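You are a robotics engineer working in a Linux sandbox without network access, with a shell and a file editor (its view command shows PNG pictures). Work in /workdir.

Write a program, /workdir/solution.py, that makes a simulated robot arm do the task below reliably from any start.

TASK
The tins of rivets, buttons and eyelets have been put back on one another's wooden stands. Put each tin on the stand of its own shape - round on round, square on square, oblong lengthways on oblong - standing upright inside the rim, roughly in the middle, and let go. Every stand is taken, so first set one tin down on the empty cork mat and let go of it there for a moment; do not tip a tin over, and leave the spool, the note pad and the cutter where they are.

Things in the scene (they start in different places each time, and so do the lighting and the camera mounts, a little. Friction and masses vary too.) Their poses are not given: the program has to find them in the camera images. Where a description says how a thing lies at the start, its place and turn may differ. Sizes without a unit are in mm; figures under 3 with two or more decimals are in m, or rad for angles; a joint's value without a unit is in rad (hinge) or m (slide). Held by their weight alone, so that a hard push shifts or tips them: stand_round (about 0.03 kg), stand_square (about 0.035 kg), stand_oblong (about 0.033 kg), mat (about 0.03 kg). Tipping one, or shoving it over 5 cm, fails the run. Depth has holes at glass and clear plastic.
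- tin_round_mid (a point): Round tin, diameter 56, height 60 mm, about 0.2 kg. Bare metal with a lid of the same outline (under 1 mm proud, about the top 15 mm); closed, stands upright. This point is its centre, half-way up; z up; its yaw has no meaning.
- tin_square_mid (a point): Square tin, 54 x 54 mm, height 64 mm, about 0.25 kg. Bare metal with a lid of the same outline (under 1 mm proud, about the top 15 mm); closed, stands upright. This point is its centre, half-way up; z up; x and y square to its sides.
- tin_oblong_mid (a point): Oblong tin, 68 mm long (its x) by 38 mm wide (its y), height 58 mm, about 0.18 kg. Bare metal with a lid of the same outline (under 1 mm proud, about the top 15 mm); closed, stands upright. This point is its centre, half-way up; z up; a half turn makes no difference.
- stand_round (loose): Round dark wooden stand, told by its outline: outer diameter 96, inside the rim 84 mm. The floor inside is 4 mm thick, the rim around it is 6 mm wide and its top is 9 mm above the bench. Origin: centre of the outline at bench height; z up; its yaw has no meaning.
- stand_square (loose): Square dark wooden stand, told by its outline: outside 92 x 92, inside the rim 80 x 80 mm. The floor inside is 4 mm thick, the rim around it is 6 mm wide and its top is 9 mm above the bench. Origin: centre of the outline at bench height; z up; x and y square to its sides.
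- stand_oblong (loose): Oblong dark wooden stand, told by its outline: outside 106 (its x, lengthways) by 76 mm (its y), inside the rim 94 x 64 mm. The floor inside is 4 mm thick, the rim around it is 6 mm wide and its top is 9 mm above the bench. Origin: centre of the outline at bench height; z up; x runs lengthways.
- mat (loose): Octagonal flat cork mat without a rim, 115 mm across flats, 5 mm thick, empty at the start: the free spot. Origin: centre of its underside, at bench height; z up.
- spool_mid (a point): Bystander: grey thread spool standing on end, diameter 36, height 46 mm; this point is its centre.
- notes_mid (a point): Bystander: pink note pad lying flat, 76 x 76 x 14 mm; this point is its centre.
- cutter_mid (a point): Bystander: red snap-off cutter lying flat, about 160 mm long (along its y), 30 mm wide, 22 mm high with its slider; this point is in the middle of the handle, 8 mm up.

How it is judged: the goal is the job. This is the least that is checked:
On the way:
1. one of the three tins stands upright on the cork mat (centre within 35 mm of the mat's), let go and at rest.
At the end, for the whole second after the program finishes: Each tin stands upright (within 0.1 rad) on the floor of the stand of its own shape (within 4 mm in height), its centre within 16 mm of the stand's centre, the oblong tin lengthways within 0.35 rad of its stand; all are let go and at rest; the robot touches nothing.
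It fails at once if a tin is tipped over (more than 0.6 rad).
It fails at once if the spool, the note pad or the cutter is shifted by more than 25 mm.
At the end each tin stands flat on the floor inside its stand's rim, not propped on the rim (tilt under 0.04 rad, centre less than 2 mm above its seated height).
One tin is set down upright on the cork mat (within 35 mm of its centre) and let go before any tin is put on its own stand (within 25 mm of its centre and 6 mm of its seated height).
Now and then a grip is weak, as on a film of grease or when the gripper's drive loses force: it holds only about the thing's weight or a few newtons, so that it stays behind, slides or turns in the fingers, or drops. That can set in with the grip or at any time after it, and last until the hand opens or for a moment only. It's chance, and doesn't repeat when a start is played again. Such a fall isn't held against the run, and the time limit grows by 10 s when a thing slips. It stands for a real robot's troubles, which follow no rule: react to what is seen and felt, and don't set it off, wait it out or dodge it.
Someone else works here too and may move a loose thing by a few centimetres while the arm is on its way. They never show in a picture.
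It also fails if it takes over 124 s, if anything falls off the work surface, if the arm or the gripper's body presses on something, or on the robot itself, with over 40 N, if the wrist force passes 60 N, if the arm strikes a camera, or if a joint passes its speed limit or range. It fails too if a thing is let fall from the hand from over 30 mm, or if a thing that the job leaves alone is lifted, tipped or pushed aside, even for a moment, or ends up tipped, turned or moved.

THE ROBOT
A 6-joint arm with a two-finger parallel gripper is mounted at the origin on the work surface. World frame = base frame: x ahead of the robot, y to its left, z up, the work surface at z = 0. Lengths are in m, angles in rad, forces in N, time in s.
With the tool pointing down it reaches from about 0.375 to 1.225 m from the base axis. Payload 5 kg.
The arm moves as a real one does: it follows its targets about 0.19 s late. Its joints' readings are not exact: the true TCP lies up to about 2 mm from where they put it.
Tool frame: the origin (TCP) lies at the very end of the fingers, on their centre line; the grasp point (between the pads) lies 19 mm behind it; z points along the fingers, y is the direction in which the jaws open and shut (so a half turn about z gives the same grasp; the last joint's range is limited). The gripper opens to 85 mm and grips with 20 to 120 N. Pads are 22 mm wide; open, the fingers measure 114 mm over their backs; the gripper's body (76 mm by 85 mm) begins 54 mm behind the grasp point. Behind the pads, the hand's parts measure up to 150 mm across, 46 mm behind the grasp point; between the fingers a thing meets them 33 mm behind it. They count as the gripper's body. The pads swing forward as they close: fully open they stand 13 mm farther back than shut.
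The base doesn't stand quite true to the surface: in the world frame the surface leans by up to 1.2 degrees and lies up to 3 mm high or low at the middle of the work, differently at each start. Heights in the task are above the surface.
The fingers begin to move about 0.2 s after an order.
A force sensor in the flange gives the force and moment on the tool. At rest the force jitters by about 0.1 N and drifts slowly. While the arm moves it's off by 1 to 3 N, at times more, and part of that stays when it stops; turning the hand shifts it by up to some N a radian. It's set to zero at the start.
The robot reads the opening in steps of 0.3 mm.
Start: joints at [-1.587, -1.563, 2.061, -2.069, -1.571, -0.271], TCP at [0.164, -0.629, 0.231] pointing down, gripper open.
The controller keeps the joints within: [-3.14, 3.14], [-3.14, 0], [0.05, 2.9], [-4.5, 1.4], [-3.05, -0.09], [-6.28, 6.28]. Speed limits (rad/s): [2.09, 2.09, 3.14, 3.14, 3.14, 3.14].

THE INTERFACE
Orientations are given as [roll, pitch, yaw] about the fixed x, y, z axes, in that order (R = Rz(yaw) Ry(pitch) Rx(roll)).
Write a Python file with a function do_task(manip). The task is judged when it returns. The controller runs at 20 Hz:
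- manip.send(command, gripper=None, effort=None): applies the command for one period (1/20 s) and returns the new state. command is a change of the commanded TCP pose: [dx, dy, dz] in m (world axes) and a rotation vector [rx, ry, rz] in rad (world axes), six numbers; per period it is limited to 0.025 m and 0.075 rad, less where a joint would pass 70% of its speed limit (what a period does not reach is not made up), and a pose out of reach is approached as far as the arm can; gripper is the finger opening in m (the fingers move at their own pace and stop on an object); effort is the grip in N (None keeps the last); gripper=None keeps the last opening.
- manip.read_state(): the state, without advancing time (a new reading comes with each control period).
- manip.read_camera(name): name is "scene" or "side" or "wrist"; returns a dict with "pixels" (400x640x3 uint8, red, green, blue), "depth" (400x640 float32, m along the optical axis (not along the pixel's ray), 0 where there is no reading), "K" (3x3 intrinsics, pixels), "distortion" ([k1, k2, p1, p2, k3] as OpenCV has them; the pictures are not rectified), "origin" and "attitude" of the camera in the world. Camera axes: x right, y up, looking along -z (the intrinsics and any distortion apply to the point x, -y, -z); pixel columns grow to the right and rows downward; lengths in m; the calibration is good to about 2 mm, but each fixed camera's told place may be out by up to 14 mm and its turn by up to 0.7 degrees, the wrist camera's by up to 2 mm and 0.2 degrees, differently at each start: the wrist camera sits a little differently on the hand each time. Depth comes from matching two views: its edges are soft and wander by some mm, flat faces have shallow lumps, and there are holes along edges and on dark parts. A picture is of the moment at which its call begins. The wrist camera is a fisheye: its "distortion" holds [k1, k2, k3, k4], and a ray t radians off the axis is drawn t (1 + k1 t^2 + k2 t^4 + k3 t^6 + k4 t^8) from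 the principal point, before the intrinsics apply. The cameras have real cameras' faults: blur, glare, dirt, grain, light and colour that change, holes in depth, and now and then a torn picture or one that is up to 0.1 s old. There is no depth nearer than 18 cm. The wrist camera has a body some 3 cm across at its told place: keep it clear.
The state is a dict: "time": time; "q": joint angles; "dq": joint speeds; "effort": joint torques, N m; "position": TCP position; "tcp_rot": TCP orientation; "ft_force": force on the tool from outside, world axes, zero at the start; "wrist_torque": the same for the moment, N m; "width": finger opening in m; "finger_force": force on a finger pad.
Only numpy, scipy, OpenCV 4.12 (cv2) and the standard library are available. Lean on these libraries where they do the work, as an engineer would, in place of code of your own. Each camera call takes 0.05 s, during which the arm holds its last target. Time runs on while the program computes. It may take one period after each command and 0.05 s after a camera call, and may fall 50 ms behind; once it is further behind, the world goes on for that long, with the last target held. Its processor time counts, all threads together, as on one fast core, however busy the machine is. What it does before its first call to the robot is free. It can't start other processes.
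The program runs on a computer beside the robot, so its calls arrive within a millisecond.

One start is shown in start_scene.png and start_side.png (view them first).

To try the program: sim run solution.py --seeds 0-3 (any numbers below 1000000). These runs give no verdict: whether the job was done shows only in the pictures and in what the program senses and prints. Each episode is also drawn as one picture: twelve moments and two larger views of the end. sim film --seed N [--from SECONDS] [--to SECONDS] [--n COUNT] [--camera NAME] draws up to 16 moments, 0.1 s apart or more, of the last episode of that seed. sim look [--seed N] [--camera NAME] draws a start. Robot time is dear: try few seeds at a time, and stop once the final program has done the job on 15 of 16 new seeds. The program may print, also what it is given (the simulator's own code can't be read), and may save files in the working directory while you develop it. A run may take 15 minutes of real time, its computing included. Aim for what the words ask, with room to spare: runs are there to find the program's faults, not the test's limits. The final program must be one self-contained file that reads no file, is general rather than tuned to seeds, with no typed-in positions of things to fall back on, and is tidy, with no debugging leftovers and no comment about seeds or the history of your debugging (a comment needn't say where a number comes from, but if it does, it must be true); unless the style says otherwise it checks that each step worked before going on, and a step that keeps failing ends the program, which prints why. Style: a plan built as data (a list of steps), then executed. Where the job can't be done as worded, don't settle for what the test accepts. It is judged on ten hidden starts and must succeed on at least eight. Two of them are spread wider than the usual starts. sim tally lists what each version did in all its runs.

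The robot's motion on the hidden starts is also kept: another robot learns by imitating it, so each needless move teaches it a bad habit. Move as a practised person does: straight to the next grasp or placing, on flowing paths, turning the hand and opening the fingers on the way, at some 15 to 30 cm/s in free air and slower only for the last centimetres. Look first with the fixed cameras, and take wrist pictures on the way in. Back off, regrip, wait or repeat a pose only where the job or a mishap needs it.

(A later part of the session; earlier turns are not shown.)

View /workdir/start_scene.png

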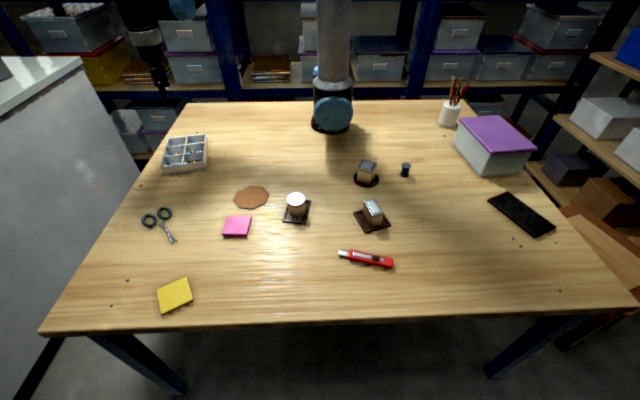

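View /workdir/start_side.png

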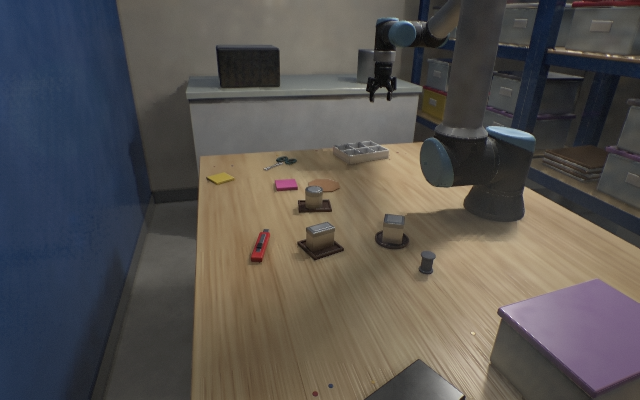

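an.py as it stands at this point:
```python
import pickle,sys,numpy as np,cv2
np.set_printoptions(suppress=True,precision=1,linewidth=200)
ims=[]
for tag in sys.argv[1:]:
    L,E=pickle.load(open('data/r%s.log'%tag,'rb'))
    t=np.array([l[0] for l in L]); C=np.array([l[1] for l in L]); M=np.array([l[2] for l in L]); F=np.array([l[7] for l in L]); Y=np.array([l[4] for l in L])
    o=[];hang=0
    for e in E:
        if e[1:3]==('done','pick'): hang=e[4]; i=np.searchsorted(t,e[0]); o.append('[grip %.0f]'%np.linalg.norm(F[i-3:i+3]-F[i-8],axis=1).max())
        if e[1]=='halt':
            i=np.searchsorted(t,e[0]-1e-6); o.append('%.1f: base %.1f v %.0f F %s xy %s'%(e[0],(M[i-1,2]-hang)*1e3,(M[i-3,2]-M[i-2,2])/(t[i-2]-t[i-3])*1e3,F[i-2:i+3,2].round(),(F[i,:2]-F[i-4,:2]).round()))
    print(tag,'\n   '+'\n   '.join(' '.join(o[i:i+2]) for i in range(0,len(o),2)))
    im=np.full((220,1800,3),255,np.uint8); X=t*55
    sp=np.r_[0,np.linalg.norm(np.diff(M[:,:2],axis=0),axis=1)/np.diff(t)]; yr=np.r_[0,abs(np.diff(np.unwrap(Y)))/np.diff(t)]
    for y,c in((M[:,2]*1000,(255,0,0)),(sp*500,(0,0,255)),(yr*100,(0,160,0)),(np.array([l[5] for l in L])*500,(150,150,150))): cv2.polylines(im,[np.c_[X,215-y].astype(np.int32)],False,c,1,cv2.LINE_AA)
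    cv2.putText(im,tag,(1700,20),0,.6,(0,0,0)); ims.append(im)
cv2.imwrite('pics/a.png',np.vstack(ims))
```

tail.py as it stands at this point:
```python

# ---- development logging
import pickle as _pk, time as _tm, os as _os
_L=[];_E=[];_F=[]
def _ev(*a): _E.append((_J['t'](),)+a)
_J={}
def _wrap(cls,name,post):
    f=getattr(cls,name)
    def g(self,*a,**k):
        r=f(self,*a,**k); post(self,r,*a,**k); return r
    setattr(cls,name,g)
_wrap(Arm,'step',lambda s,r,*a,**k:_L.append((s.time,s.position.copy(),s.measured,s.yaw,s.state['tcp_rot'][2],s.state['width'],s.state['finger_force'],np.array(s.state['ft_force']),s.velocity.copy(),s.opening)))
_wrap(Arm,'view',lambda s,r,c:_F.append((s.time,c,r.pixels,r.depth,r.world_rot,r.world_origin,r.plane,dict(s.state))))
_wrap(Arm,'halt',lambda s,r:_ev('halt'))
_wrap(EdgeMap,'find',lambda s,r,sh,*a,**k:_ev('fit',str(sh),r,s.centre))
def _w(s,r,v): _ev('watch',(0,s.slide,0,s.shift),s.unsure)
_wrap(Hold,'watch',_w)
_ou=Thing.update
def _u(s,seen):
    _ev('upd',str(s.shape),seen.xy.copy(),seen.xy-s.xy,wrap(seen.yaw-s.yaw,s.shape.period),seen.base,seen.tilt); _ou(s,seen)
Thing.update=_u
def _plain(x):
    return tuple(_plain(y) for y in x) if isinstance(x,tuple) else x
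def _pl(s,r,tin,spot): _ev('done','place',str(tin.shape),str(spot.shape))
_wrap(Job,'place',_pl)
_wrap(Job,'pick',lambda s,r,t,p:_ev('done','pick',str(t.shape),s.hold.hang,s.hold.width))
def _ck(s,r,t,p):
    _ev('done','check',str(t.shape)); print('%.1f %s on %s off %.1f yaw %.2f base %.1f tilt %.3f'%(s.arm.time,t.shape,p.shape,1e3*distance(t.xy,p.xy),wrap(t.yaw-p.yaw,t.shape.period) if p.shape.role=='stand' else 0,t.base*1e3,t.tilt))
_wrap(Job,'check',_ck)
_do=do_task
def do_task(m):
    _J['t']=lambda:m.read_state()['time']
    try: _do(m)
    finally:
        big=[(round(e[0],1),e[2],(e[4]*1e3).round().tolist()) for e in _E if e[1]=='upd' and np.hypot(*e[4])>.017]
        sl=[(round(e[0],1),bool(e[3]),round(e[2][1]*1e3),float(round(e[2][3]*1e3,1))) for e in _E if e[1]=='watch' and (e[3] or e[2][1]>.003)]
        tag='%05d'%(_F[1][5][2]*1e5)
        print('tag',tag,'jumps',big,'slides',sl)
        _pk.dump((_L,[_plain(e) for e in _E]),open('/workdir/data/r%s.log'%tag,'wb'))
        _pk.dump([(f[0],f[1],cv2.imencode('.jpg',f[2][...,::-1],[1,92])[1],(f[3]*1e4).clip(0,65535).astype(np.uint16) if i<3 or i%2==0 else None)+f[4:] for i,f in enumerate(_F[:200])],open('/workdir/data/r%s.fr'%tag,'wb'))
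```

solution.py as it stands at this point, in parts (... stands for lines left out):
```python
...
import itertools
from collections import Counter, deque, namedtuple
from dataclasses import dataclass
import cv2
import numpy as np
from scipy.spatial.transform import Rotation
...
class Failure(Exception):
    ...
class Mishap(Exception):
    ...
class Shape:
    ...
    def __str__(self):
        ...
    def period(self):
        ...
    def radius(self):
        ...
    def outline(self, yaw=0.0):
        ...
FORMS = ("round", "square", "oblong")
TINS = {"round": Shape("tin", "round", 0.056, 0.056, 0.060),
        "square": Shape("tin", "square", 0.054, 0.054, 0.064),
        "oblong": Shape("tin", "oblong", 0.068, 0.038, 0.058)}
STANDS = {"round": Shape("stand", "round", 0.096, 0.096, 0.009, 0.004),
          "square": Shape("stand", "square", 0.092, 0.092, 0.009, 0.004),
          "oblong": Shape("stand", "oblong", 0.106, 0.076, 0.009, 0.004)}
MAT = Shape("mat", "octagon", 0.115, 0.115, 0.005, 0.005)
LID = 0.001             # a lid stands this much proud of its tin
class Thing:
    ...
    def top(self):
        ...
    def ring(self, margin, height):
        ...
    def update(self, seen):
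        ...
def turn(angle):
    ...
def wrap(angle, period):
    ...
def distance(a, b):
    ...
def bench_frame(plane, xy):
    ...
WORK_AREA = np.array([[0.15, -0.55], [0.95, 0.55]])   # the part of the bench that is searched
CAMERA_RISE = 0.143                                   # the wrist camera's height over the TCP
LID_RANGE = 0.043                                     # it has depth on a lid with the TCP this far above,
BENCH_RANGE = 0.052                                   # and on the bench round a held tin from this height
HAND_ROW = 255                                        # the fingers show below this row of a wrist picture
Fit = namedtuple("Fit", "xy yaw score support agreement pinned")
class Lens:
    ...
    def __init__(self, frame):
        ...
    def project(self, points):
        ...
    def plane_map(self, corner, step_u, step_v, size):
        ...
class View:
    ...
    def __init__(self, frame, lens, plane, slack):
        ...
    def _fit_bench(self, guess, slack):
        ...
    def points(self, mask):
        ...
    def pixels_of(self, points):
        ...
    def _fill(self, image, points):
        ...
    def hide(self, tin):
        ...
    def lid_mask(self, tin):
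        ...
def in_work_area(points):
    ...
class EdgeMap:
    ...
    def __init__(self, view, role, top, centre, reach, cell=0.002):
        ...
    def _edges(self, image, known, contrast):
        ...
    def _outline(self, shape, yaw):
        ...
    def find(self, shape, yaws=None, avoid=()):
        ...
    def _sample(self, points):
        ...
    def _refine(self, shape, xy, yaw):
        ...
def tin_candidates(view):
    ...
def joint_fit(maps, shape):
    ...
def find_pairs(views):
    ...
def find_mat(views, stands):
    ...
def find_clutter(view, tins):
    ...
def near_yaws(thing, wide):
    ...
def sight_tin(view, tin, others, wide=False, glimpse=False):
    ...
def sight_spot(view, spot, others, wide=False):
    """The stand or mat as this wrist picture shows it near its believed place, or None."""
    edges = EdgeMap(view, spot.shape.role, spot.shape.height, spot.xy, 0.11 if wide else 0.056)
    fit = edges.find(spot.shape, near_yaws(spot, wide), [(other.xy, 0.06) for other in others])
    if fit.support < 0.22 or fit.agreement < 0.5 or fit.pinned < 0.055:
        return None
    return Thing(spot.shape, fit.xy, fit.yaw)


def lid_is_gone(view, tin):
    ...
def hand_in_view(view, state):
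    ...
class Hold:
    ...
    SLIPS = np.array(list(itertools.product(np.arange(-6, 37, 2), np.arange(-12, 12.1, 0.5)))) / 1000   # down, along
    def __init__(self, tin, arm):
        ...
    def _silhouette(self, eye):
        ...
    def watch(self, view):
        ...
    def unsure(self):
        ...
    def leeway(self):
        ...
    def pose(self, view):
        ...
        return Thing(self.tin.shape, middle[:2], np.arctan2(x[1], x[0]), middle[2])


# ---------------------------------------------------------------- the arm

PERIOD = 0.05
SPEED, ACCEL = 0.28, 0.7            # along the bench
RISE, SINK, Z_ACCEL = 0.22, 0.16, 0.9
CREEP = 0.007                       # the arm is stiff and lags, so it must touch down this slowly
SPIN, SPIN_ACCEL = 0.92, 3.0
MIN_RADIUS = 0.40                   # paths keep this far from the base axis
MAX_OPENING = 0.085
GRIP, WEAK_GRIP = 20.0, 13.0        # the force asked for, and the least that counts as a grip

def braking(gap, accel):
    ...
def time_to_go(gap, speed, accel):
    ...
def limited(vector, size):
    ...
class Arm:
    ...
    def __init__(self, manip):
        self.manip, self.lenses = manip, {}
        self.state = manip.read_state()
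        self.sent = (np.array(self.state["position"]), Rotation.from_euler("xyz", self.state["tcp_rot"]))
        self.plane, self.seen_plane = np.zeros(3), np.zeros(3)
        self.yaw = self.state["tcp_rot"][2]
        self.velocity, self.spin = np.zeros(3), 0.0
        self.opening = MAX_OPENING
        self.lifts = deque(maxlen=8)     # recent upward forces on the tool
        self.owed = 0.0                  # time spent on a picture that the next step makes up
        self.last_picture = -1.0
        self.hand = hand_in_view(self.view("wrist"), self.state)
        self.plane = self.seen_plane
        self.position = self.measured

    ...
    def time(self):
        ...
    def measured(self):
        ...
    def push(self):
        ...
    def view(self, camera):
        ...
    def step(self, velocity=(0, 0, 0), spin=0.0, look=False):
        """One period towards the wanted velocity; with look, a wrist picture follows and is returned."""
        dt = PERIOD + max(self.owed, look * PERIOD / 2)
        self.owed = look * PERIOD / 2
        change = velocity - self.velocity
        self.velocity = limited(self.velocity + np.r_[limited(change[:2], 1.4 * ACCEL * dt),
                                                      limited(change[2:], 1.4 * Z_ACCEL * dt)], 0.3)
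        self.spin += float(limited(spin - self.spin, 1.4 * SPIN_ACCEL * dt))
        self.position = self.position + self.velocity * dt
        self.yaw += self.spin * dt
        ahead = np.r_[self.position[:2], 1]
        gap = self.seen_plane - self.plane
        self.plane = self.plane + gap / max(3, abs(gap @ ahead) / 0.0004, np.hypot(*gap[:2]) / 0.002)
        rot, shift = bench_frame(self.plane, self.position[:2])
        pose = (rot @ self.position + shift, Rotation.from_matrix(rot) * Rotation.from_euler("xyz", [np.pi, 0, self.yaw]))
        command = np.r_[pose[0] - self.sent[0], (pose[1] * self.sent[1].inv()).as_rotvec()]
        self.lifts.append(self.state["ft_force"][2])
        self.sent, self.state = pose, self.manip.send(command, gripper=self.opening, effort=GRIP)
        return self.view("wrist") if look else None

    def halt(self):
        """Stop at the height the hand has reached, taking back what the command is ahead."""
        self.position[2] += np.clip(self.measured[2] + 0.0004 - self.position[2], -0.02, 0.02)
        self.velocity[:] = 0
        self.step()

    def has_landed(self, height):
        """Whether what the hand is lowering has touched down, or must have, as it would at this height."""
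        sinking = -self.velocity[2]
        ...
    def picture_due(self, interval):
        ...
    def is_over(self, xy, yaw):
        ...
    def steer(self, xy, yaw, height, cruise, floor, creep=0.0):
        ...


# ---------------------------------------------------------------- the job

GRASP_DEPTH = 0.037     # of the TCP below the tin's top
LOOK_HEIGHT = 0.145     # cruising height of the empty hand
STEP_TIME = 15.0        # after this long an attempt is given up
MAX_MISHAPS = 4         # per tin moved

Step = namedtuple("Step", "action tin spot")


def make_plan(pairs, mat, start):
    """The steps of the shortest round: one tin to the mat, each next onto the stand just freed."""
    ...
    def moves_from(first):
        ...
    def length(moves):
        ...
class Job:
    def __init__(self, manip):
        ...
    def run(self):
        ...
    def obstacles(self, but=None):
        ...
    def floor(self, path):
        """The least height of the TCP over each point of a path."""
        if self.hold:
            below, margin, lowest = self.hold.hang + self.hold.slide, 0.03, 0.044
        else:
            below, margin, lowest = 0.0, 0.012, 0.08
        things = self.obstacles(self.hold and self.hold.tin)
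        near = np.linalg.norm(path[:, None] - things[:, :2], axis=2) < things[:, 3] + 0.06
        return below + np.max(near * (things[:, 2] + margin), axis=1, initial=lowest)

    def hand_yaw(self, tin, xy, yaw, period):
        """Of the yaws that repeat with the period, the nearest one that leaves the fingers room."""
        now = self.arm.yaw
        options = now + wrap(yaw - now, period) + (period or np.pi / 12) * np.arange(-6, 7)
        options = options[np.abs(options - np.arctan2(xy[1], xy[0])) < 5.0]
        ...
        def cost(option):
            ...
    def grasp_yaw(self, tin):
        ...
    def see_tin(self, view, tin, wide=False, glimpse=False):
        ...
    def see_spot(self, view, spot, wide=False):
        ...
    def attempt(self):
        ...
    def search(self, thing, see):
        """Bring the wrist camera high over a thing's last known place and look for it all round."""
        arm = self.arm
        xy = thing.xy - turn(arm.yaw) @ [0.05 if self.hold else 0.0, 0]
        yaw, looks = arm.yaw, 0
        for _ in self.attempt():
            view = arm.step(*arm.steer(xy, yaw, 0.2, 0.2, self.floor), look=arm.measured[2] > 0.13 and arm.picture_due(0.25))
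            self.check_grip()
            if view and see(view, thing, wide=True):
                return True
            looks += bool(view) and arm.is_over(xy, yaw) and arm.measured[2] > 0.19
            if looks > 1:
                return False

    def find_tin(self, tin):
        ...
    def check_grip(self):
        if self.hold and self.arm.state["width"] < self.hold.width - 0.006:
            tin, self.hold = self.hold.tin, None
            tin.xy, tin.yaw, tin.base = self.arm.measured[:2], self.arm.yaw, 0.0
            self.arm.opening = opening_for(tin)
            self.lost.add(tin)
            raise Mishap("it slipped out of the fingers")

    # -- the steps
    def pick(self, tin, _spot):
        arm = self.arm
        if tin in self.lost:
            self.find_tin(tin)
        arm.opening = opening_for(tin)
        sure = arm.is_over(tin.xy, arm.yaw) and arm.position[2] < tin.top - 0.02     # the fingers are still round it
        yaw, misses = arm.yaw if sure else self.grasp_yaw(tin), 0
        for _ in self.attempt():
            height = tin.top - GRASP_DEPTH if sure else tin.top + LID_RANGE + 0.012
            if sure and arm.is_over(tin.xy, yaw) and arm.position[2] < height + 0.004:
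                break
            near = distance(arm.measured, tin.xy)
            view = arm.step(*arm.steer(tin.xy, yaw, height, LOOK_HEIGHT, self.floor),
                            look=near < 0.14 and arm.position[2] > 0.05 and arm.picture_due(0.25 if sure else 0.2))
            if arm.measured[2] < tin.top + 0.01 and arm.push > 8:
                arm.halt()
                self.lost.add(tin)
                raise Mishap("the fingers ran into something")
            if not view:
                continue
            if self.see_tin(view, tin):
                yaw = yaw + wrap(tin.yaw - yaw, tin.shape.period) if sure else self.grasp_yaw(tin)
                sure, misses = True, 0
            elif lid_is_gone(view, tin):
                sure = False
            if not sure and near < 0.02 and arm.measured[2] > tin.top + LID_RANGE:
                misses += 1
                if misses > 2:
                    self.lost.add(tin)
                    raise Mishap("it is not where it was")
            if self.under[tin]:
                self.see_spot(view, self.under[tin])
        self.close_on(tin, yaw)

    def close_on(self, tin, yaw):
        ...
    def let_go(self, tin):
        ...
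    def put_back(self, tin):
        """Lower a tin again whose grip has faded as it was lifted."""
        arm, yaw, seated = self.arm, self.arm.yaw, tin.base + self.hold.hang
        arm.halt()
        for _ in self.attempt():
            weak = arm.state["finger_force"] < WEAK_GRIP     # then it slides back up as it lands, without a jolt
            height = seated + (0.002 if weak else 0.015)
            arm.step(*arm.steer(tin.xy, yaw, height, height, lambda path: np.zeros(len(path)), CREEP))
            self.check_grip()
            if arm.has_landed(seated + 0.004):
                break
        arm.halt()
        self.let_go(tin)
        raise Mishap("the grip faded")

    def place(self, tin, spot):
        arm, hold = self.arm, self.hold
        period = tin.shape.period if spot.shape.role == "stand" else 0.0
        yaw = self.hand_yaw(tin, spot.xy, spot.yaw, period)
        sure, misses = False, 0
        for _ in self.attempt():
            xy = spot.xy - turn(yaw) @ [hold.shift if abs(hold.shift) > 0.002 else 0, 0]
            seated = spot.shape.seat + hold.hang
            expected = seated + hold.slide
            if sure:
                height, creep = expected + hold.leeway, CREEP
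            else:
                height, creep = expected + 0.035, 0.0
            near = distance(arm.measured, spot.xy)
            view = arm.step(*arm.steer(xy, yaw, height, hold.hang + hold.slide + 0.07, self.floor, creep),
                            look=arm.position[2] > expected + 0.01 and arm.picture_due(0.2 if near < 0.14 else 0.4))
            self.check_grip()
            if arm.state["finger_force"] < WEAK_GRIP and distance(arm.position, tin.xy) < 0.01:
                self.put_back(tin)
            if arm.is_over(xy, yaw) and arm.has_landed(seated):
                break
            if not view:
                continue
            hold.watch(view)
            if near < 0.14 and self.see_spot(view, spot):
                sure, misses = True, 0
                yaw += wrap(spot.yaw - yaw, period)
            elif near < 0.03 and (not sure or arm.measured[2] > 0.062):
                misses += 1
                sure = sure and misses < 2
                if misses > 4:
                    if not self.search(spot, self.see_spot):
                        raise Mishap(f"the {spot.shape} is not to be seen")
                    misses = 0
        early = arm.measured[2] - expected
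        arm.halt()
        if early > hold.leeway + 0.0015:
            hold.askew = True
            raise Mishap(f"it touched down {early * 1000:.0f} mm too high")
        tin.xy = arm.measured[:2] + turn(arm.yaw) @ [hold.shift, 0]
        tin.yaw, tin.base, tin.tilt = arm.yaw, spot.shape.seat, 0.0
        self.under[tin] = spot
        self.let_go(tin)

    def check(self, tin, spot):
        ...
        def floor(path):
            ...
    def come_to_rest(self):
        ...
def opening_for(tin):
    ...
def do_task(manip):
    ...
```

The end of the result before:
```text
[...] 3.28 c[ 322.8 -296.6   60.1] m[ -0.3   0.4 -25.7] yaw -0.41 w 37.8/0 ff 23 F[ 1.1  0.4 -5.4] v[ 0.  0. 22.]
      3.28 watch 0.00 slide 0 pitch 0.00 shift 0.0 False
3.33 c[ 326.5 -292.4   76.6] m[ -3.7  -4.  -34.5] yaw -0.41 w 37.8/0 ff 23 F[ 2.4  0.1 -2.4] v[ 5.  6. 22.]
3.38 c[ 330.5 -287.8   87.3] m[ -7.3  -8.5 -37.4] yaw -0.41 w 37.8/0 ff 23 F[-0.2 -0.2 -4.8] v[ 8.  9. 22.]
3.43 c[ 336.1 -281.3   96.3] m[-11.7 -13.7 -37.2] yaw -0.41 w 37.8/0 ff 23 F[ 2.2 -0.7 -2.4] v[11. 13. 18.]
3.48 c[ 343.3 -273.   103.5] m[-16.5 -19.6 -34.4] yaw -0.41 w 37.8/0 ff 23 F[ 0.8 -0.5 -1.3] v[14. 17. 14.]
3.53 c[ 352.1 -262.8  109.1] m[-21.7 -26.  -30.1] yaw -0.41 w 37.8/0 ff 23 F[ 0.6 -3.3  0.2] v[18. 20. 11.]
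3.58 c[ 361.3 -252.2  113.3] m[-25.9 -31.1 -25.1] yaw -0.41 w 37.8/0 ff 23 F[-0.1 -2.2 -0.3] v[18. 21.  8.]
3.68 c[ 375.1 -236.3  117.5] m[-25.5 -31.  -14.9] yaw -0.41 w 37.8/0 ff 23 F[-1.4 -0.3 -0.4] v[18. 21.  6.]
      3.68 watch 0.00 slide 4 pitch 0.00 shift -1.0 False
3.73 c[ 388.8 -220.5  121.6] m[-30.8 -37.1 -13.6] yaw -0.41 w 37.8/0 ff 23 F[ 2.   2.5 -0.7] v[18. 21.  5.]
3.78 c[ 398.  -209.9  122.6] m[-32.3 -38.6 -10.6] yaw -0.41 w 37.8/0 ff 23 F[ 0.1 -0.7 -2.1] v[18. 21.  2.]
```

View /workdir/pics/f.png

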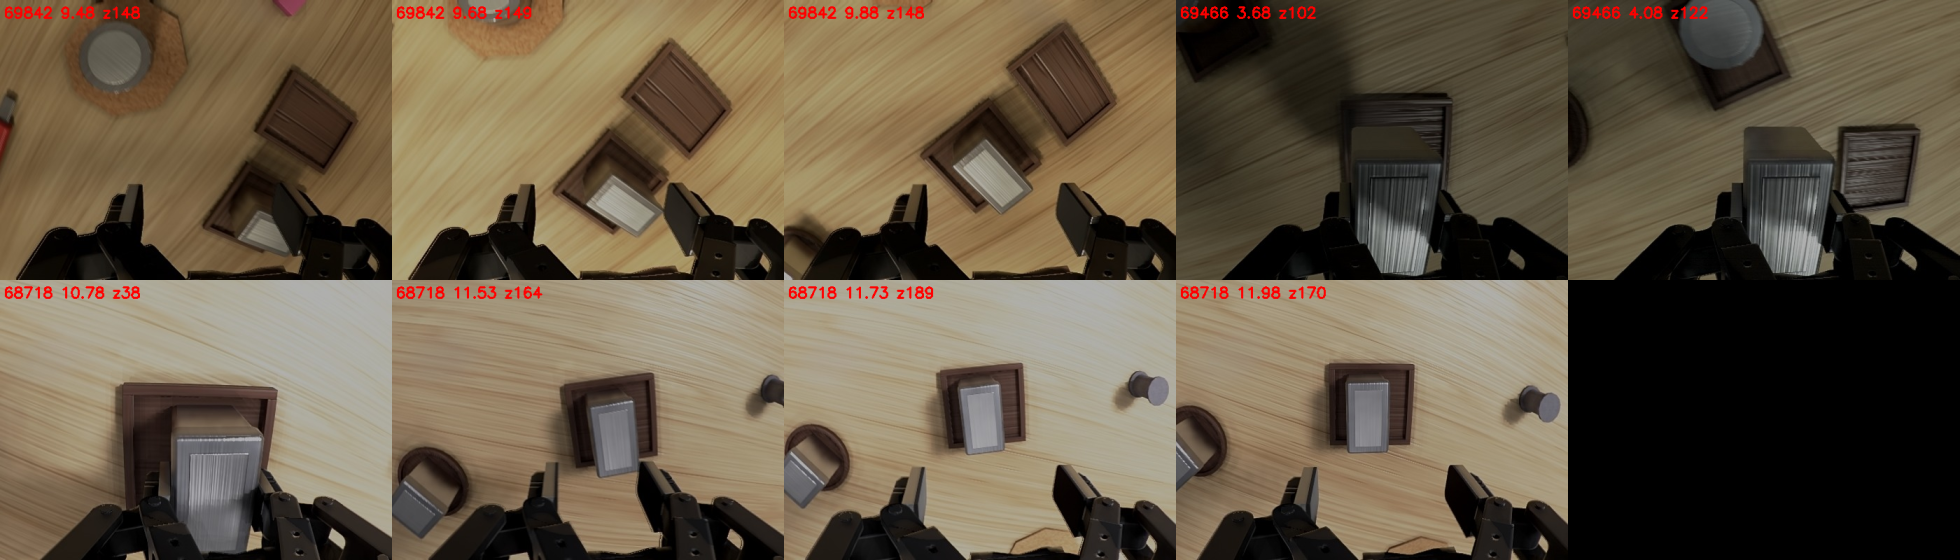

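```bash
cd /workdir; python3 - <<'E'
import pickle,numpy as np,re
tags=re.findall(r'tag (\d+)',open('out.txt').read())+'69095 70339 69477 69460 69749 67633 66387 67254'.split()
A=[]
for t in tags:
    L,E=pickle.load(open('data/r%s.log'%t,'rb'))
    for e in E:
        if e[1]=='fit' and e[0]>1 and 'tin' not in e[2]:
            d=np.hypot(*(e[3][0]-e[4]))
            if e[3][3]>.22 and e[3][5]>.055:
                A.append(e[3][4])
                if d>.012: print(t,'%.1f'%e[0],e[2],'d %.0f sup %.2f agr %.2f pin %.2f'%(d*1e3,*e[3][3:]))
print(len(A),np.percentile(A,[0,1,5,10,25,50]))
E
python3 - <<'E'
s=open('/workdir/solution.py').read()
def rep(a,b,n=1):
    global s
    assert s.count(a)>=1,a
    s=s.replace(a,b)
rep('''    if fit.support < 0.22 or fit.agreement < 0.5 or fit.pinned < 0.055:
''','''    moved = distance(fit.xy, spot.xy) > 0.012       # which takes better evidence
    if fit.support < 0.22 or fit.agreement < (0.72 if moved else 0.5) or fit.pinned < 0.055:
''')
rep("            if self.under[tin]:\n","            if sure and self.under[tin]:\n")
rep('''        pose = (rot @ self.position + shift, Rotation.from_matrix(rot) * Rotation.from_euler("xyz", [np.pi, 0, self.yaw]))
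        command = np.r_[pose[0] - self.sent[0], (pose[1] * self.sent[1].inv()).as_rotvec()]
        self.lifts.append(self.state["ft_force"][2])
        self.sent, self.state = pose, self.manip.send(command, gripper=self.opening, effort=GRIP)
''','''        attitude = Rotation.from_matrix(rot) * Rotation.from_euler("xyz", [np.pi, 0, self.yaw])
        # What exceeds the controller's limits for one period is kept for the next.
        move = limited(rot @ self.position + shift - self.sent_position, 0.024)
        twist = limited((attitude * self.sent_attitude.inv()).as_rotvec(), 0.073)
        self.sent_position, self.sent_attitude = self.sent_position + move, Rotation.from_rotvec(twist) * self.sent_attitude
        self.lifts.append(self.state["ft_force"][2])
        self.state = self.manip.send(np.r_[move, twist], gripper=self.opening, effort=GRIP)
''')
rep('''        self.sent = (np.array(self.state["position"]), Rotation.from_euler("xyz", self.state["tcp_rot"]))
''','''        self.sent_position = np.array(self.state["position"])
        self.sent_attitude = Rotation.from_euler("xyz", self.state["tcp_rot"])
''')
rep('''    def halt(self):
        """Stop at the height the hand has reached, taking back what the command is ahead."""
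        self.position[2] += np.clip(self.measured[2] + 0.0004 - self.position[2], -0.02, 0.02)
''','''    def halt(self, recoil=0.0004):
        """Stop just above the height the hand has reached, taking back what the command is ahead."""
        self.position[2] = self.measured[2] + recoil
''')
rep('''            self.lost.add(tin)
            raise Mishap("it slipped out''','''            self.lost.add(tin)
            if self.arm.position[2] < self.arm.measured[2] - 0.003:     # the closing fingers must not land on it
                self.arm.halt(recoil=0.02)
            raise Mishap("it slipped out''')
rep('''                arm.halt()
                self.lost.add(tin)
                raise Mishap("the fingers ran''','''                arm.halt(recoil=0.02)
                self.lost.add(tin)
                raise Mishap("the fingers ran''')
rep('''        if self.hold:
            below, margin, lowest = self.hold.hang + self.hold.slide, 0.03, 0.044
        else:
            below, margin, lowest = 0.0, 0.012, 0.08
        things = self.obstacles(self.hold and self.hold.tin)
        near = np.linalg.norm(path[:, None] - things[:, :2], axis=2) < things[:, 3] + 0.06
        return below + np.max(near * (things[:, 2] + margin), axis=1, initial=lowest)
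''','''        things = self.obstacles(self.hold and self.hold.tin)
        near = np.linalg.norm(path[:, None] - things[:, :2], axis=2) < things[:, 3] + 0.06
        tallest = np.max(near * things[:, 2], axis=1)
        if not self.hold:
            return np.maximum(tallest + 0.012, 0.08)
        # Where it was picked the hand first rises clear of the tin, in case that stays behind.
        at_source = np.linalg.norm(path - self.hold.tin.xy, axis=1) < 0.002
        return self.hold.hang + self.hold.slide + np.maximum(tallest + 0.03, np.where(at_source, 0.056, 0.04))
''')
rep('''            view = arm.step(*arm.steer(xy, yaw, height, hold.hang + hold.slide + 0.07, self.floor, creep),
                            look=''','''            velocity, spin = arm.steer(xy, yaw, height, hold.hang + hold.slide + 0.07, self.floor, creep)
            if arm.position[2] < tin.base + hold.hang + 0.03:
                velocity[2] = min(velocity[2], LIFT_OFF)
            view = arm.step(velocity, spin,
                            look=''')
rep('''            if arm.state["finger_force"] < WEAK_GRIP and distance(arm.position, tin.xy) < 0.01:
''','''            barely_lifted = distance(arm.position, tin.xy) < 0.002 and arm.measured[2] < tin.base + hold.hang + 0.013
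            if barely_lifted and arm.state["finger_force"] < WEAK_GRIP:
''')
rep("look=arm.position[2] > expected + 0.01 and arm.picture_due","look=arm.measured[2] > expected + 0.02 and arm.picture_due")
rep("RISE, SINK, Z_ACCEL = 0.22, 0.16, 0.9","RISE, LIFT_OFF, SINK, Z_ACCEL = 0.22, 0.15, 0.16, 0.9")
rep("height = seated + (0.002 if weak else 0.015)","height = seated + (0.0 if weak else 0.015)")
rep("arm.has_landed(seated + 0.004)","arm.has_landed(seated + 0.005)")
rep("look=arm.measured[2] > 0.13 and arm.picture_due(0.25))","look=arm.measured[2] > 0.1 and arm.picture_due(0.2))")
open('/workdir/solution.py','w').write(s)
E
sed -i "s/_wrap(Arm,'halt',lambda s,r:/_wrap(Arm,'halt',lambda s,r,**k:/" tail.py; sed -n '/^class Job/,$p' solution.py
```

```text
68718 1.7 oblong stand d 13 sup 0.76 agr 0.97 pin 0.28
68718 5.6 mat d 14 sup 0.37 agr 0.98 pin 0.12
68718 8.7 square stand d 12 sup 0.55 agr 0.98 pin 0.27
68718 18.4 round stand d 13 sup 0.54 agr 0.98 pin 0.25
68894 5.9 mat d 34 sup 0.42 agr 0.93 pin 0.19
69842 9.5 square stand d 42 sup 0.35 agr 0.64 pin 0.11
69842 9.7 square stand d 41 sup 0.64 agr 0.95 pin 0.25
69095 5.4 mat d 22 sup 0.99 agr 0.99 pin 0.49
70339 5.5 mat d 18 sup 0.75 agr 0.98 pin 0.29
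66387 2.8 square stand d 12 sup 0.62 agr 0.93 pin 0.29
66387 5.5 mat d 21 sup 0.41 agr 0.83 pin 0.17
66387 8.7 round stand d 12 sup 0.60 agr 0.98 pin 0.25
66387 13.9 oblong stand d 12 sup 0.70 agr 0.99 pin 0.33
67254 4.3 mat d 29 sup 0.56 agr 0.93 pin 0.25
491 [0.63978941 0.77626014 0.85202927 0.88130282 0.91761688 0.94995239]
class Job:
    def __init__(self, manip):
        self.arm = Arm(manip)
        self.hold = None
        self.lost = set()       # tins whose place is not known
        for tries_left in (2, 1, 0):
            views = [self.arm.view("scene"), self.arm.view("side")]
            try:
                pairs = find_pairs(views)
                self.mat = find_mat(views, [stand for _, stand in pairs])
                break
            except Mishap as mishap:
                if not tries_left:
                    raise Failure(mishap) from None
        self.under = dict(pairs)    # the stand or mat that each tin is on
        self.tins, self.spots = list(self.under), [*self.under.values(), self.mat]
        for tin, stand in pairs:
            tin.base = stand.shape.seat
        self.clutter = find_clutter(views[0], self.tins)
        self.plan = make_plan(pairs, self.mat, self.arm.position[:2])
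        self.index = 0

    def run(self):
        """Carry out the plan. After a mishap a tin still in hand is placed again, any other picked again."""
        mishaps = Counter()
        while self.index < len(self.plan):
            step = self.plan[self.index]
            try:
                getattr(self, step.action)(step.tin, step.spot)
                self.index += 1
            except Mishap as mishap:
                print(f"{self.arm.time:.1f} s, {step.action} {step.tin.shape}: {mishap}")
                mishaps[step.tin, step.spot] += 1
                if mishaps[step.tin, step.spot] > MAX_MISHAPS:
                    raise Failure(f"the {step.tin.shape} could not be put on the {step.spot.shape}: {mishap}") from None
                self.index = self.plan.index(step._replace(action="place" if self.hold else "pick"))

    # -- what is in the way

    def obstacles(self, but=None):
        """Rows of x, y, height and radius."""
        tins = [[*tin.xy, tin.top, tin.shape.radius] for tin in self.tins if tin is not but]
        return np.vstack([tins, np.c_[self.clutter, np.full(len(self.clutter), 0.012)]])

    def floor(self, path):
        """The least height of the TCP over each point of a path."""
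        things = self.obstacles(self.hold and self.hold.tin)
        near = np.linalg.norm(path[:, None] - things[:, :2], axis=2) < things[:, 3] + 0.06
        tallest = np.max(near * things[:, 2], axis=1)
        if not self.hold:
            return np.maximum(tallest + 0.012, 0.08)
        # Where it was picked the hand first rises clear of the tin, in case that stays behind.
        at_source = np.linalg.norm(path - self.hold.tin.xy, axis=1) < 0.002
        return self.hold.hang + self.hold.slide + np.maximum(tallest + 0.03, np.where(at_source, 0.056, 0.04))

    def hand_yaw(self, tin, xy, yaw, period):
        """Of the yaws that repeat with the period, the nearest one that leaves the fingers room."""
        now = self.arm.yaw
        options = now + wrap(yaw - now, period) + (period or np.pi / 12) * np.arange(-6, 7)
        options = options[np.abs(options - np.arctan2(xy[1], xy[0])) < 5.0]
        things = self.obstacles(tin)
        fingers = [0.014, opening_for(tin) / 2 + 0.022]

        def cost(option):
            outside = np.maximum(np.abs((things[:, :2] - xy) @ turn(option)) - fingers, 0)
            room = np.min(np.linalg.norm(outside, axis=1) - things[:, 3])
            return abs(option - now) + 150 * max(0.012 - room, 0)

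        return min(options, key=cost)

    def grasp_yaw(self, tin):
        return self.hand_yaw(tin, tin.xy, tin.yaw, tin.shape.period)

    # -- looking

    def see_tin(self, view, tin, wide=False, glimpse=False):
        if view.origin[2] - CAMERA_RISE < tin.top + LID_RANGE - 0.01 * glimpse:
            return False
        seen = sight_tin(view, tin, [other for other in self.tins if other is not tin], wide, glimpse)
        if seen:
            tin.update(seen)
        return bool(seen)

    def see_spot(self, view, spot, wide=False):
        for tin in self.tins:
            if self.hold and tin is self.hold.tin:
                view.hide(self.hold.pose(view))
            elif distance(tin.xy, view.origin) < 0.25:
                view.hide(tin)
        seen = sight_spot(view, spot, [other for other in self.spots if other is not spot], wide)
        if seen:
            spot.update(seen)
        return bool(seen)

    def attempt(self):
        """Paces a loop, and ends it with a mishap if it goes on too long."""
        deadline = self.arm.time + STEP_TIME
        while self.arm.time < deadline:
            yield
        raise Mishap("it takes too long")

    def search(self, thing, see):
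        """Bring the wrist camera high over a thing's last known place and look for it all round."""
        arm = self.arm
        xy = thing.xy - turn(arm.yaw) @ [0.05 if self.hold else 0.0, 0]
        yaw, looks = arm.yaw, 0
        for _ in self.attempt():
            view = arm.step(*arm.steer(xy, yaw, 0.2, 0.2, self.floor), look=arm.measured[2] > 0.1 and arm.picture_due(0.2))
            self.check_grip()
            if view and see(view, thing, wide=True):
                return True
            looks += bool(view) and arm.is_over(xy, yaw) and arm.measured[2] > 0.19
            if looks > 1:
                return False

    def find_tin(self, tin):
        if not self.search(tin, self.see_tin):
            others = [other.xy for other in self.tins if other is not tin]
            places = [xy for camera in ("scene", "side") for xy in tin_candidates(self.arm.view(camera))
                      if all(distance(xy, other) > 0.045 for other in others)]
            if places:
                tin.xy = min(places, key=lambda xy: distance(xy, tin.xy))
            if not places or not self.search(tin, self.see_tin):
                raise Mishap("it is not to be seen standing anywhere")
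        self.lost.discard(tin)

    def check_grip(self):
        if self.hold and self.arm.state["width"] < self.hold.width - 0.006:
            tin, self.hold = self.hold.tin, None
            tin.xy, tin.yaw, tin.base = self.arm.measured[:2], self.arm.yaw, 0.0
            self.arm.opening = opening_for(tin)
            self.lost.add(tin)
            if self.arm.position[2] < self.arm.measured[2] - 0.003:     # the closing fingers must not land on it
                self.arm.halt(recoil=0.02)
            raise Mishap("it slipped out of the fingers")

    # -- the steps

    def pick(self, tin, _spot):
        arm = self.arm
        if tin in self.lost:
            self.find_tin(tin)
        arm.opening = opening_for(tin)
        sure = arm.is_over(tin.xy, arm.yaw) and arm.position[2] < tin.top - 0.02     # the fingers are still round it
        yaw, misses = arm.yaw if sure else self.grasp_yaw(tin), 0
        for _ in self.attempt():
            height = tin.top - GRASP_DEPTH if sure else tin.top + LID_RANGE + 0.012
            if sure and arm.is_over(tin.xy, yaw) and arm.position[2] < height + 0.004:
                break
            near = distance(arm.measured, tin.xy)
            view = arm.step(*arm.steer(tin.xy, yaw, height, LOOK_HEIGHT, self.floor),
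                            look=near < 0.14 and arm.position[2] > 0.05 and arm.picture_due(0.25 if sure else 0.2))
            if arm.measured[2] < tin.top + 0.01 and arm.push > 8:
                arm.halt(recoil=0.02)
                self.lost.add(tin)
                raise Mishap("the fingers ran into something")
            if not view:
                continue
            if self.see_tin(view, tin):
                yaw = yaw + wrap(tin.yaw - yaw, tin.shape.period) if sure else self.grasp_yaw(tin)
                sure, misses = True, 0
            elif lid_is_gone(view, tin):
                sure = False
            if not sure and near < 0.02 and arm.measured[2] > tin.top + LID_RANGE:
                misses += 1
                if misses > 2:
                    self.lost.add(tin)
                    raise Mishap("it is not where it was")
            if sure and self.under[tin]:
                self.see_spot(view, self.under[tin])
        self.close_on(tin, yaw)

    def close_on(self, tin, yaw):
        arm = self.arm
        arm.opening = 0.0
        deadline = arm.time + 1.2
        while arm.time < deadline and arm.state["finger_force"] < WEAK_GRIP:
            arm.step(*arm.steer(tin.xy, yaw, tin.top - GRASP_DEPTH, LOOK_HEIGHT, self.floor))
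        arm.step()
        width, force = arm.state["width"], arm.state["finger_force"]
        if abs(width - tin.shape.width) > 0.006 or force < WEAK_GRIP:
            self.let_go(tin)
            if abs(width - tin.shape.width) > 0.006:
                self.lost.add(tin)
            raise Mishap(f"no good grip: {width * 1000:.0f} mm, {force:.0f} N")
        self.hold, self.under[tin] = Hold(tin, arm), None

    def let_go(self, tin):
        arm = self.arm
        arm.opening = opening_for(tin)
        deadline = arm.time + 1.0
        arm.step()
        while arm.time < deadline and arm.state["width"] < tin.shape.width + 0.008:
            arm.step()
        self.hold = None

    def put_back(self, tin):
        """Lower a tin again whose grip has faded as it was lifted."""
        arm, yaw, seated = self.arm, self.arm.yaw, tin.base + self.hold.hang
        arm.halt()
        for _ in self.attempt():
            weak = arm.state["finger_force"] < WEAK_GRIP     # then it slides back up as it lands, without a jolt
            height = seated + (0.0 if weak else 0.015)
            arm.step(*arm.steer(tin.xy, yaw, height, height, lambda path: np.zeros(len(path)), CREEP))
            self.check_grip()
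            if arm.has_landed(seated + 0.005):
                break
        arm.halt()
        self.let_go(tin)
        raise Mishap("the grip faded")

    def place(self, tin, spot):
        arm, hold = self.arm, self.hold
        period = tin.shape.period if spot.shape.role == "stand" else 0.0
        yaw = self.hand_yaw(tin, spot.xy, spot.yaw, period)
        sure, misses = False, 0
        for _ in self.attempt():
            xy = spot.xy - turn(yaw) @ [hold.shift if abs(hold.shift) > 0.002 else 0, 0]
            seated = spot.shape.seat + hold.hang
            expected = seated + hold.slide
            if sure:
                height, creep = expected + hold.leeway, CREEP
            else:
                height, creep = expected + 0.035, 0.0
            near = distance(arm.measured, spot.xy)
            velocity, spin = arm.steer(xy, yaw, height, hold.hang + hold.slide + 0.07, self.floor, creep)
            if arm.position[2] < tin.base + hold.hang + 0.03:
                velocity[2] = min(velocity[2], LIFT_OFF)
            view = arm.step(velocity, spin,
                            look=arm.measured[2] > expected + 0.02 and arm.picture_due(0.2 if near < 0.14 else 0.4))
            self.check_grip()
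            barely_lifted = distance(arm.position, tin.xy) < 0.002 and arm.measured[2] < tin.base + hold.hang + 0.013
            if barely_lifted and arm.state["finger_force"] < WEAK_GRIP:
                self.put_back(tin)
            if arm.is_over(xy, yaw) and arm.has_landed(seated):
                break
            if not view:
                continue
            hold.watch(view)
            if near < 0.14 and self.see_spot(view, spot):
                sure, misses = True, 0
                yaw += wrap(spot.yaw - yaw, period)
            elif near < 0.03 and (not sure or arm.measured[2] > 0.062):
                misses += 1
                sure = sure and misses < 2
                if misses > 4:
                    if not self.search(spot, self.see_spot):
                        raise Mishap(f"the {spot.shape} is not to be seen")
                    misses = 0
        early = arm.measured[2] - expected
        arm.halt()
        if early > hold.leeway + 0.0015:
            hold.askew = True
            raise Mishap(f"it touched down {early * 1000:.0f} mm too high")
        tin.xy = arm.measured[:2] + turn(arm.yaw) @ [hold.shift, 0]
        tin.yaw, tin.base, tin.tilt = arm.yaw, spot.shape.seat, 0.0
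        self.under[tin] = spot
        self.let_go(tin)

    def check(self, tin, spot):
        """Rise, setting off for the next tin, and see on the way that this one stands as it should."""
        arm = self.arm
        following = self.plan[self.index + 1].tin if self.index + 1 < len(self.plan) else None
        xy, yaw = (following.xy, self.grasp_yaw(following)) if following else (tin.xy, arm.yaw)
        misses = 0

        def floor(path):
            return np.maximum(self.floor(path), tin.top + 0.03)

        for _ in self.attempt():
            view = arm.step(*arm.steer(xy, yaw, LOOK_HEIGHT, LOOK_HEIGHT, floor),
                            look=arm.measured[2] > tin.top + LID_RANGE - 0.014)
            if not view:
                continue
            if self.see_tin(view, tin, glimpse=True):
                self.see_spot(view, spot)
                break
            misses += 1
            if misses > 2:
                xy, yaw = tin.xy, arm.yaw
            if misses > 20:
                self.lost.add(tin)
                raise Mishap("it is not where it was set down")
        off = distance(tin.xy, spot.xy)
        turned = abs(wrap(tin.yaw - spot.yaw, np.pi)) if tin.shape.form == spot.shape.form == "oblong" else 0.0
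        if off > (0.025 if spot is self.mat else 0.010) or turned > 0.2:
            raise Mishap(f"it stands {off * 1000:.0f} mm and {turned:.2f} rad off the {spot.shape}")
        if tin.tilt > 0.075 or tin.base > spot.shape.seat + (0.0015 if tin.tilt > 0.04 else 0.003):
            raise Mishap(f"it does not stand flat on the {spot.shape}")

    def come_to_rest(self):
        while np.linalg.norm(self.arm.velocity) + abs(self.arm.spin) > 1e-6:
            self.arm.step()


def opening_for(tin):
    return min(MAX_OPENING, tin.shape.width + 0.032)


def do_task(manip):
    try:
        job = Job(manip)
        job.run()
        job.come_to_rest()
        print("Each tin stands on its own stand.")
    except Failure as failure:
        print(f"Stopped: {failure}")
```

```bash
cd /workdir; python3 - <<'E'
s=open('/workdir/solution.py').read()
def rep(a,b,n=1):
    global s
    assert s.count(a)>=1,a
    s=s.replace(a,b)
rep('''            hold.watch(view)
            if near''','''            hold.watch(view)
            touch = seated + hold.slide + hold.leeway
            if sure and touch > height + 0.003 and arm.position[2] < touch + 0.01:     # it has just slid
                arm.halt()
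            if near''')
rep("if early > hold.leeway + 0.0015:","if early > max(hold.leeway, 0.02):")
rep("MAX_MISHAPS = 4 ","MAX_MISHAPS = 5 ")
rep("(0.72 if moved else 0.5)","(0.75 if moved else 0.6)")
open('/workdir/solution.py','w').write(s)
E
cat > inject.py <<'E'
_op=Job.place; _opk=Job.pick; _N={'p':0,'k':0}
def _place(s,t,sp):
    _N['p']+=1
    if _N['p']==1: sp.xy=sp.xy+turn(s.arm.yaw)@[.06,.02]; print('inject: mat belief off')
    if _N['p']==2: sp.xy=sp.xy+turn(s.hand_yaw(t,sp.xy,sp.yaw,t.shape.period))@[.04,0]; print('inject: stand belief off')
    if _N['p']==3: _N['drop']=(t.xy.copy(),distance(t.xy,sp.xy)*.5)
    if _N['p']==5: s.hold.hang-=.012; s.hold.tin.base+=.012; h=Hold(t,s.arm); s.hold=h; print('inject: hangs 12 lower')
    return _op(s,t,sp)
def _pick(s,t,sp):
    _N['k']+=1
    if _N['k']==2: t.xy=t.xy+[.03,-.035]; print('inject: tin belief off')
    if _N['k']==3: t.xy=t.xy+[-.07,.0]; print('inject: tin belief far off')
    return _opk(s,t,sp)
Job.place=_place; Job.pick=_pick
_cg=Job.check_grip
def _cgi(s):
    d=_N.get('drop')
    if d and s.hold and distance(s.arm.measured,d[0])>d[1]-.04:
        _N['drop']=None; print('inject: drop',s.arm.time); s.arm.opening=s.hold.width+.004; _N['shut']=s.arm.time+.14
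    if _N.get('shut') and s.arm.time>_N['shut']: s.arm.opening=0; _N['shut']=None
    _cg(s)
Job.check_grip=_cgi
E
rm data/r*.fr; cat solution.py tail.py inject.py > devi.py; sim run devi.py --seeds 16-18 | tee out.txt;  python3 an.py $(grep -o 'tag [0-9]*' out.txt | cut -c5-)
```

View /workdir/pics/a.png

```text
seed 16: ran (24.03 s, 0.43 s of it while the program computed)
  peaks (forces smoothed over 0.04 s; joint_speed as a share of its limit): {'wrist_N': 16.05, 'joint_speed': 0.47}; upsets: ['mat was moved 20 mm at 2.4 s']
  printed:
    inject: mat belief off
    6.9 round tin on mat off 0.8 yaw 0.00 base 5.1 tilt 0.003
    inject: tin belief off
    inject: stand belief off
    13.7 oblong tin on oblong stand off 0.4 yaw -0.00 base 4.3 tilt 0.007
    inject: tin belief far off
    inject: drop 16.8417
    17.4 s, place square tin: it slipped out of the fingers
    19.4 s, pick square tin: it is not to be seen standing anywhere
    20.2 s, pick square tin: it is not to be seen standing anywhere
    21.0 s, pick square tin: it is not to be seen standing anywhere
    21.8 s, pick square tin: it is not to be seen standing anywhere
    22.6 s, pick square tin: it is not to be seen standing anywhere
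    Stopped: the square tin could not be put on the square stand: it is not to be seen standing anywhere
    tag 67560 jumps [(4.4, 'mat', [-23.0, 53.0]), (8.0, 'oblong tin', [-39.0, 41.0]), (11.4, 'oblong stand', [42.0, 9.0]), (14.6, 'square tin', [64.0, 9.0])] slides []
seed 17: ran (31.49 s, 0.44 s of it while the program computed)
  peaks (forces smoothed over 0.04 s; joint_speed as a share of its limit): {'wrist_N': 15.88, 'joint_speed': 0.39}
  printed:
    inject: mat belief off
    7.5 round tin on mat off 0.5 yaw 0.00 base 4.7 tilt 0.003
    inject: tin belief off
    inject: stand belief off
    13.0 oblong tin on oblong stand off 1.1 yaw -0.01 base 3.8 tilt 0.005
    inject: tin belief far off
    15.1 s, pick square tin: it is not where it was
    inject: drop 17.9333
    18.4 s, place square tin: it slipped out of the fingers
    23.6 square tin on square stand off 0.2 yaw -0.02 base 3.9 tilt 0.005
    inject: hangs 12 lower
    30.0 round tin on round stand off 1.1 yaw 0.00 base 3.7 tilt 0.005
    Each tin stands on its own stand.
    tag 69842 jumps [(5.0, 'mat', [-39.0, 46.0]), (8.6, 'oblong tin', [-38.0, 32.0]), (10.4, 'oblong stand', [-38.0, -1.0]), (15.3, 'square tin', [71.0, 1.0]), (18.7, 'square tin', [-12.0, 34.0])] slides [(26.3, False, 12, 1.0), (26.7, False, 12, 1.0), (27.1, False, 12, 1.0), (27.3, False, 12, 1.0), (27.5, False, 12, 1.0), (27.7, False, 12, 1.0), (27.9, False, 12, 1.0)]
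seed 18: ran (32.17 s, 0.52 s of it while the program computed)
  peaks (forces smoothed over 0.04 s; joint_speed as a share of its limit): {'wrist_N': 17.75, 'joint_speed': 0.43}; upsets: ['mat was moved 35 mm at 3.0 s']
  printed:
    inject: mat belief off
    7.2 square tin on mat off 0.7 yaw 0.00 base 5.0 tilt 0.007
    inject: tin belief off
    8.7 s, pick round tin: it is not where it was
    inject: tin belief far off
    inject: stand belief off
    14.5 round tin on round stand off 1.1 yaw 0.00 base 3.7 tilt 0.007
    inject: drop 18.575
    19.0 s, place oblong tin: it slipped out of the fingers
    24.3 oblong tin on oblong stand off 0.5 yaw -0.02 base 3.9 tilt 0.008
    inject: hangs 12 lower
    30.7 square tin on square stand off 0.9 yaw -0.00 base 4.0 tilt 0.010
    Each tin stands on its own stand.
    tag 68451 jumps [(4.8, 'mat', [-26.0, 42.0]), (9.1, 'round tin', [39.0, 26.0]), (12.0, 'round stand', [-26.0, 29.0]), (19.4, 'oblong tin', [-10.0, 42.0])] slides [(27.0, False, 12, 0.5), (27.4, False, 12, 0.5), (27.8, False, 12, 0.5), (28.0, False, 12, 0.5), (28.2, False, 12, 0.5), (28.4, False, 12, 0.5), (28.6, False, 12, 0.5)]
seed 16 drawn, picture: /workdir/pics/film_39_16.png
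seed 17 drawn, picture: /workdir/pics/film_39_17.png
seed 18 drawn, picture: /workdir/pics/film_39_18.png
3 run
67560 
   [grip 11] 5.9: base 5.1 v 7 F [-2.  2. 10.  9. -0.] xy [-3.  2.]
   [grip 10] 12.8: base 4.4 v 8 F [-2.  8. 17. 14.  3.] xy [-2.  2.]
   [grip 8] 17.4: base 49.7 v 90 F [-0.  2.  2. -5. -4.] xy [ 2. -1.]
69842 
   [grip 13] 6.6: base 4.7 v 7 F [-1.  9. 14. 12.  2.] xy [-4.  2.]
   [grip 13] 12.0: base 4.1 v 8 F [-0. 11. 16. 14.  3.] xy [-3.  2.]
   [grip 12] 18.4: base 68.5 v -1 F [ 0.  1.  1. -4. -1.] xy [-1. -2.]
   [grip 15] 22.6: base 3.9 v 7 F [-2. 12. 18. 15.  3.] xy [-3.  2.]
   [grip 10] 29.0: base 3.6 v 7 F [-1. 10. 17. 15.  3.] xy [-3. -1.]
68451 
   [grip 12] 6.3: base 5.0 v 7 F [-3.  6. 13. 12.  1.] xy [-5.  2.]
   [grip 15] 13.5: base 4.0 v 7 F [-1.  9. 15. 13.  2.] xy [-3.  2.]
   [grip 8] [grip 14]
   23.4: base 4.1 v 7 F [-2.  9. 19. 16.  1.] xy [-5.  2.] [grip 11]
   29.7: base 4.1 v 7 F [-2.  8. 11.  9.  0.] xy [-3. -1.]
```

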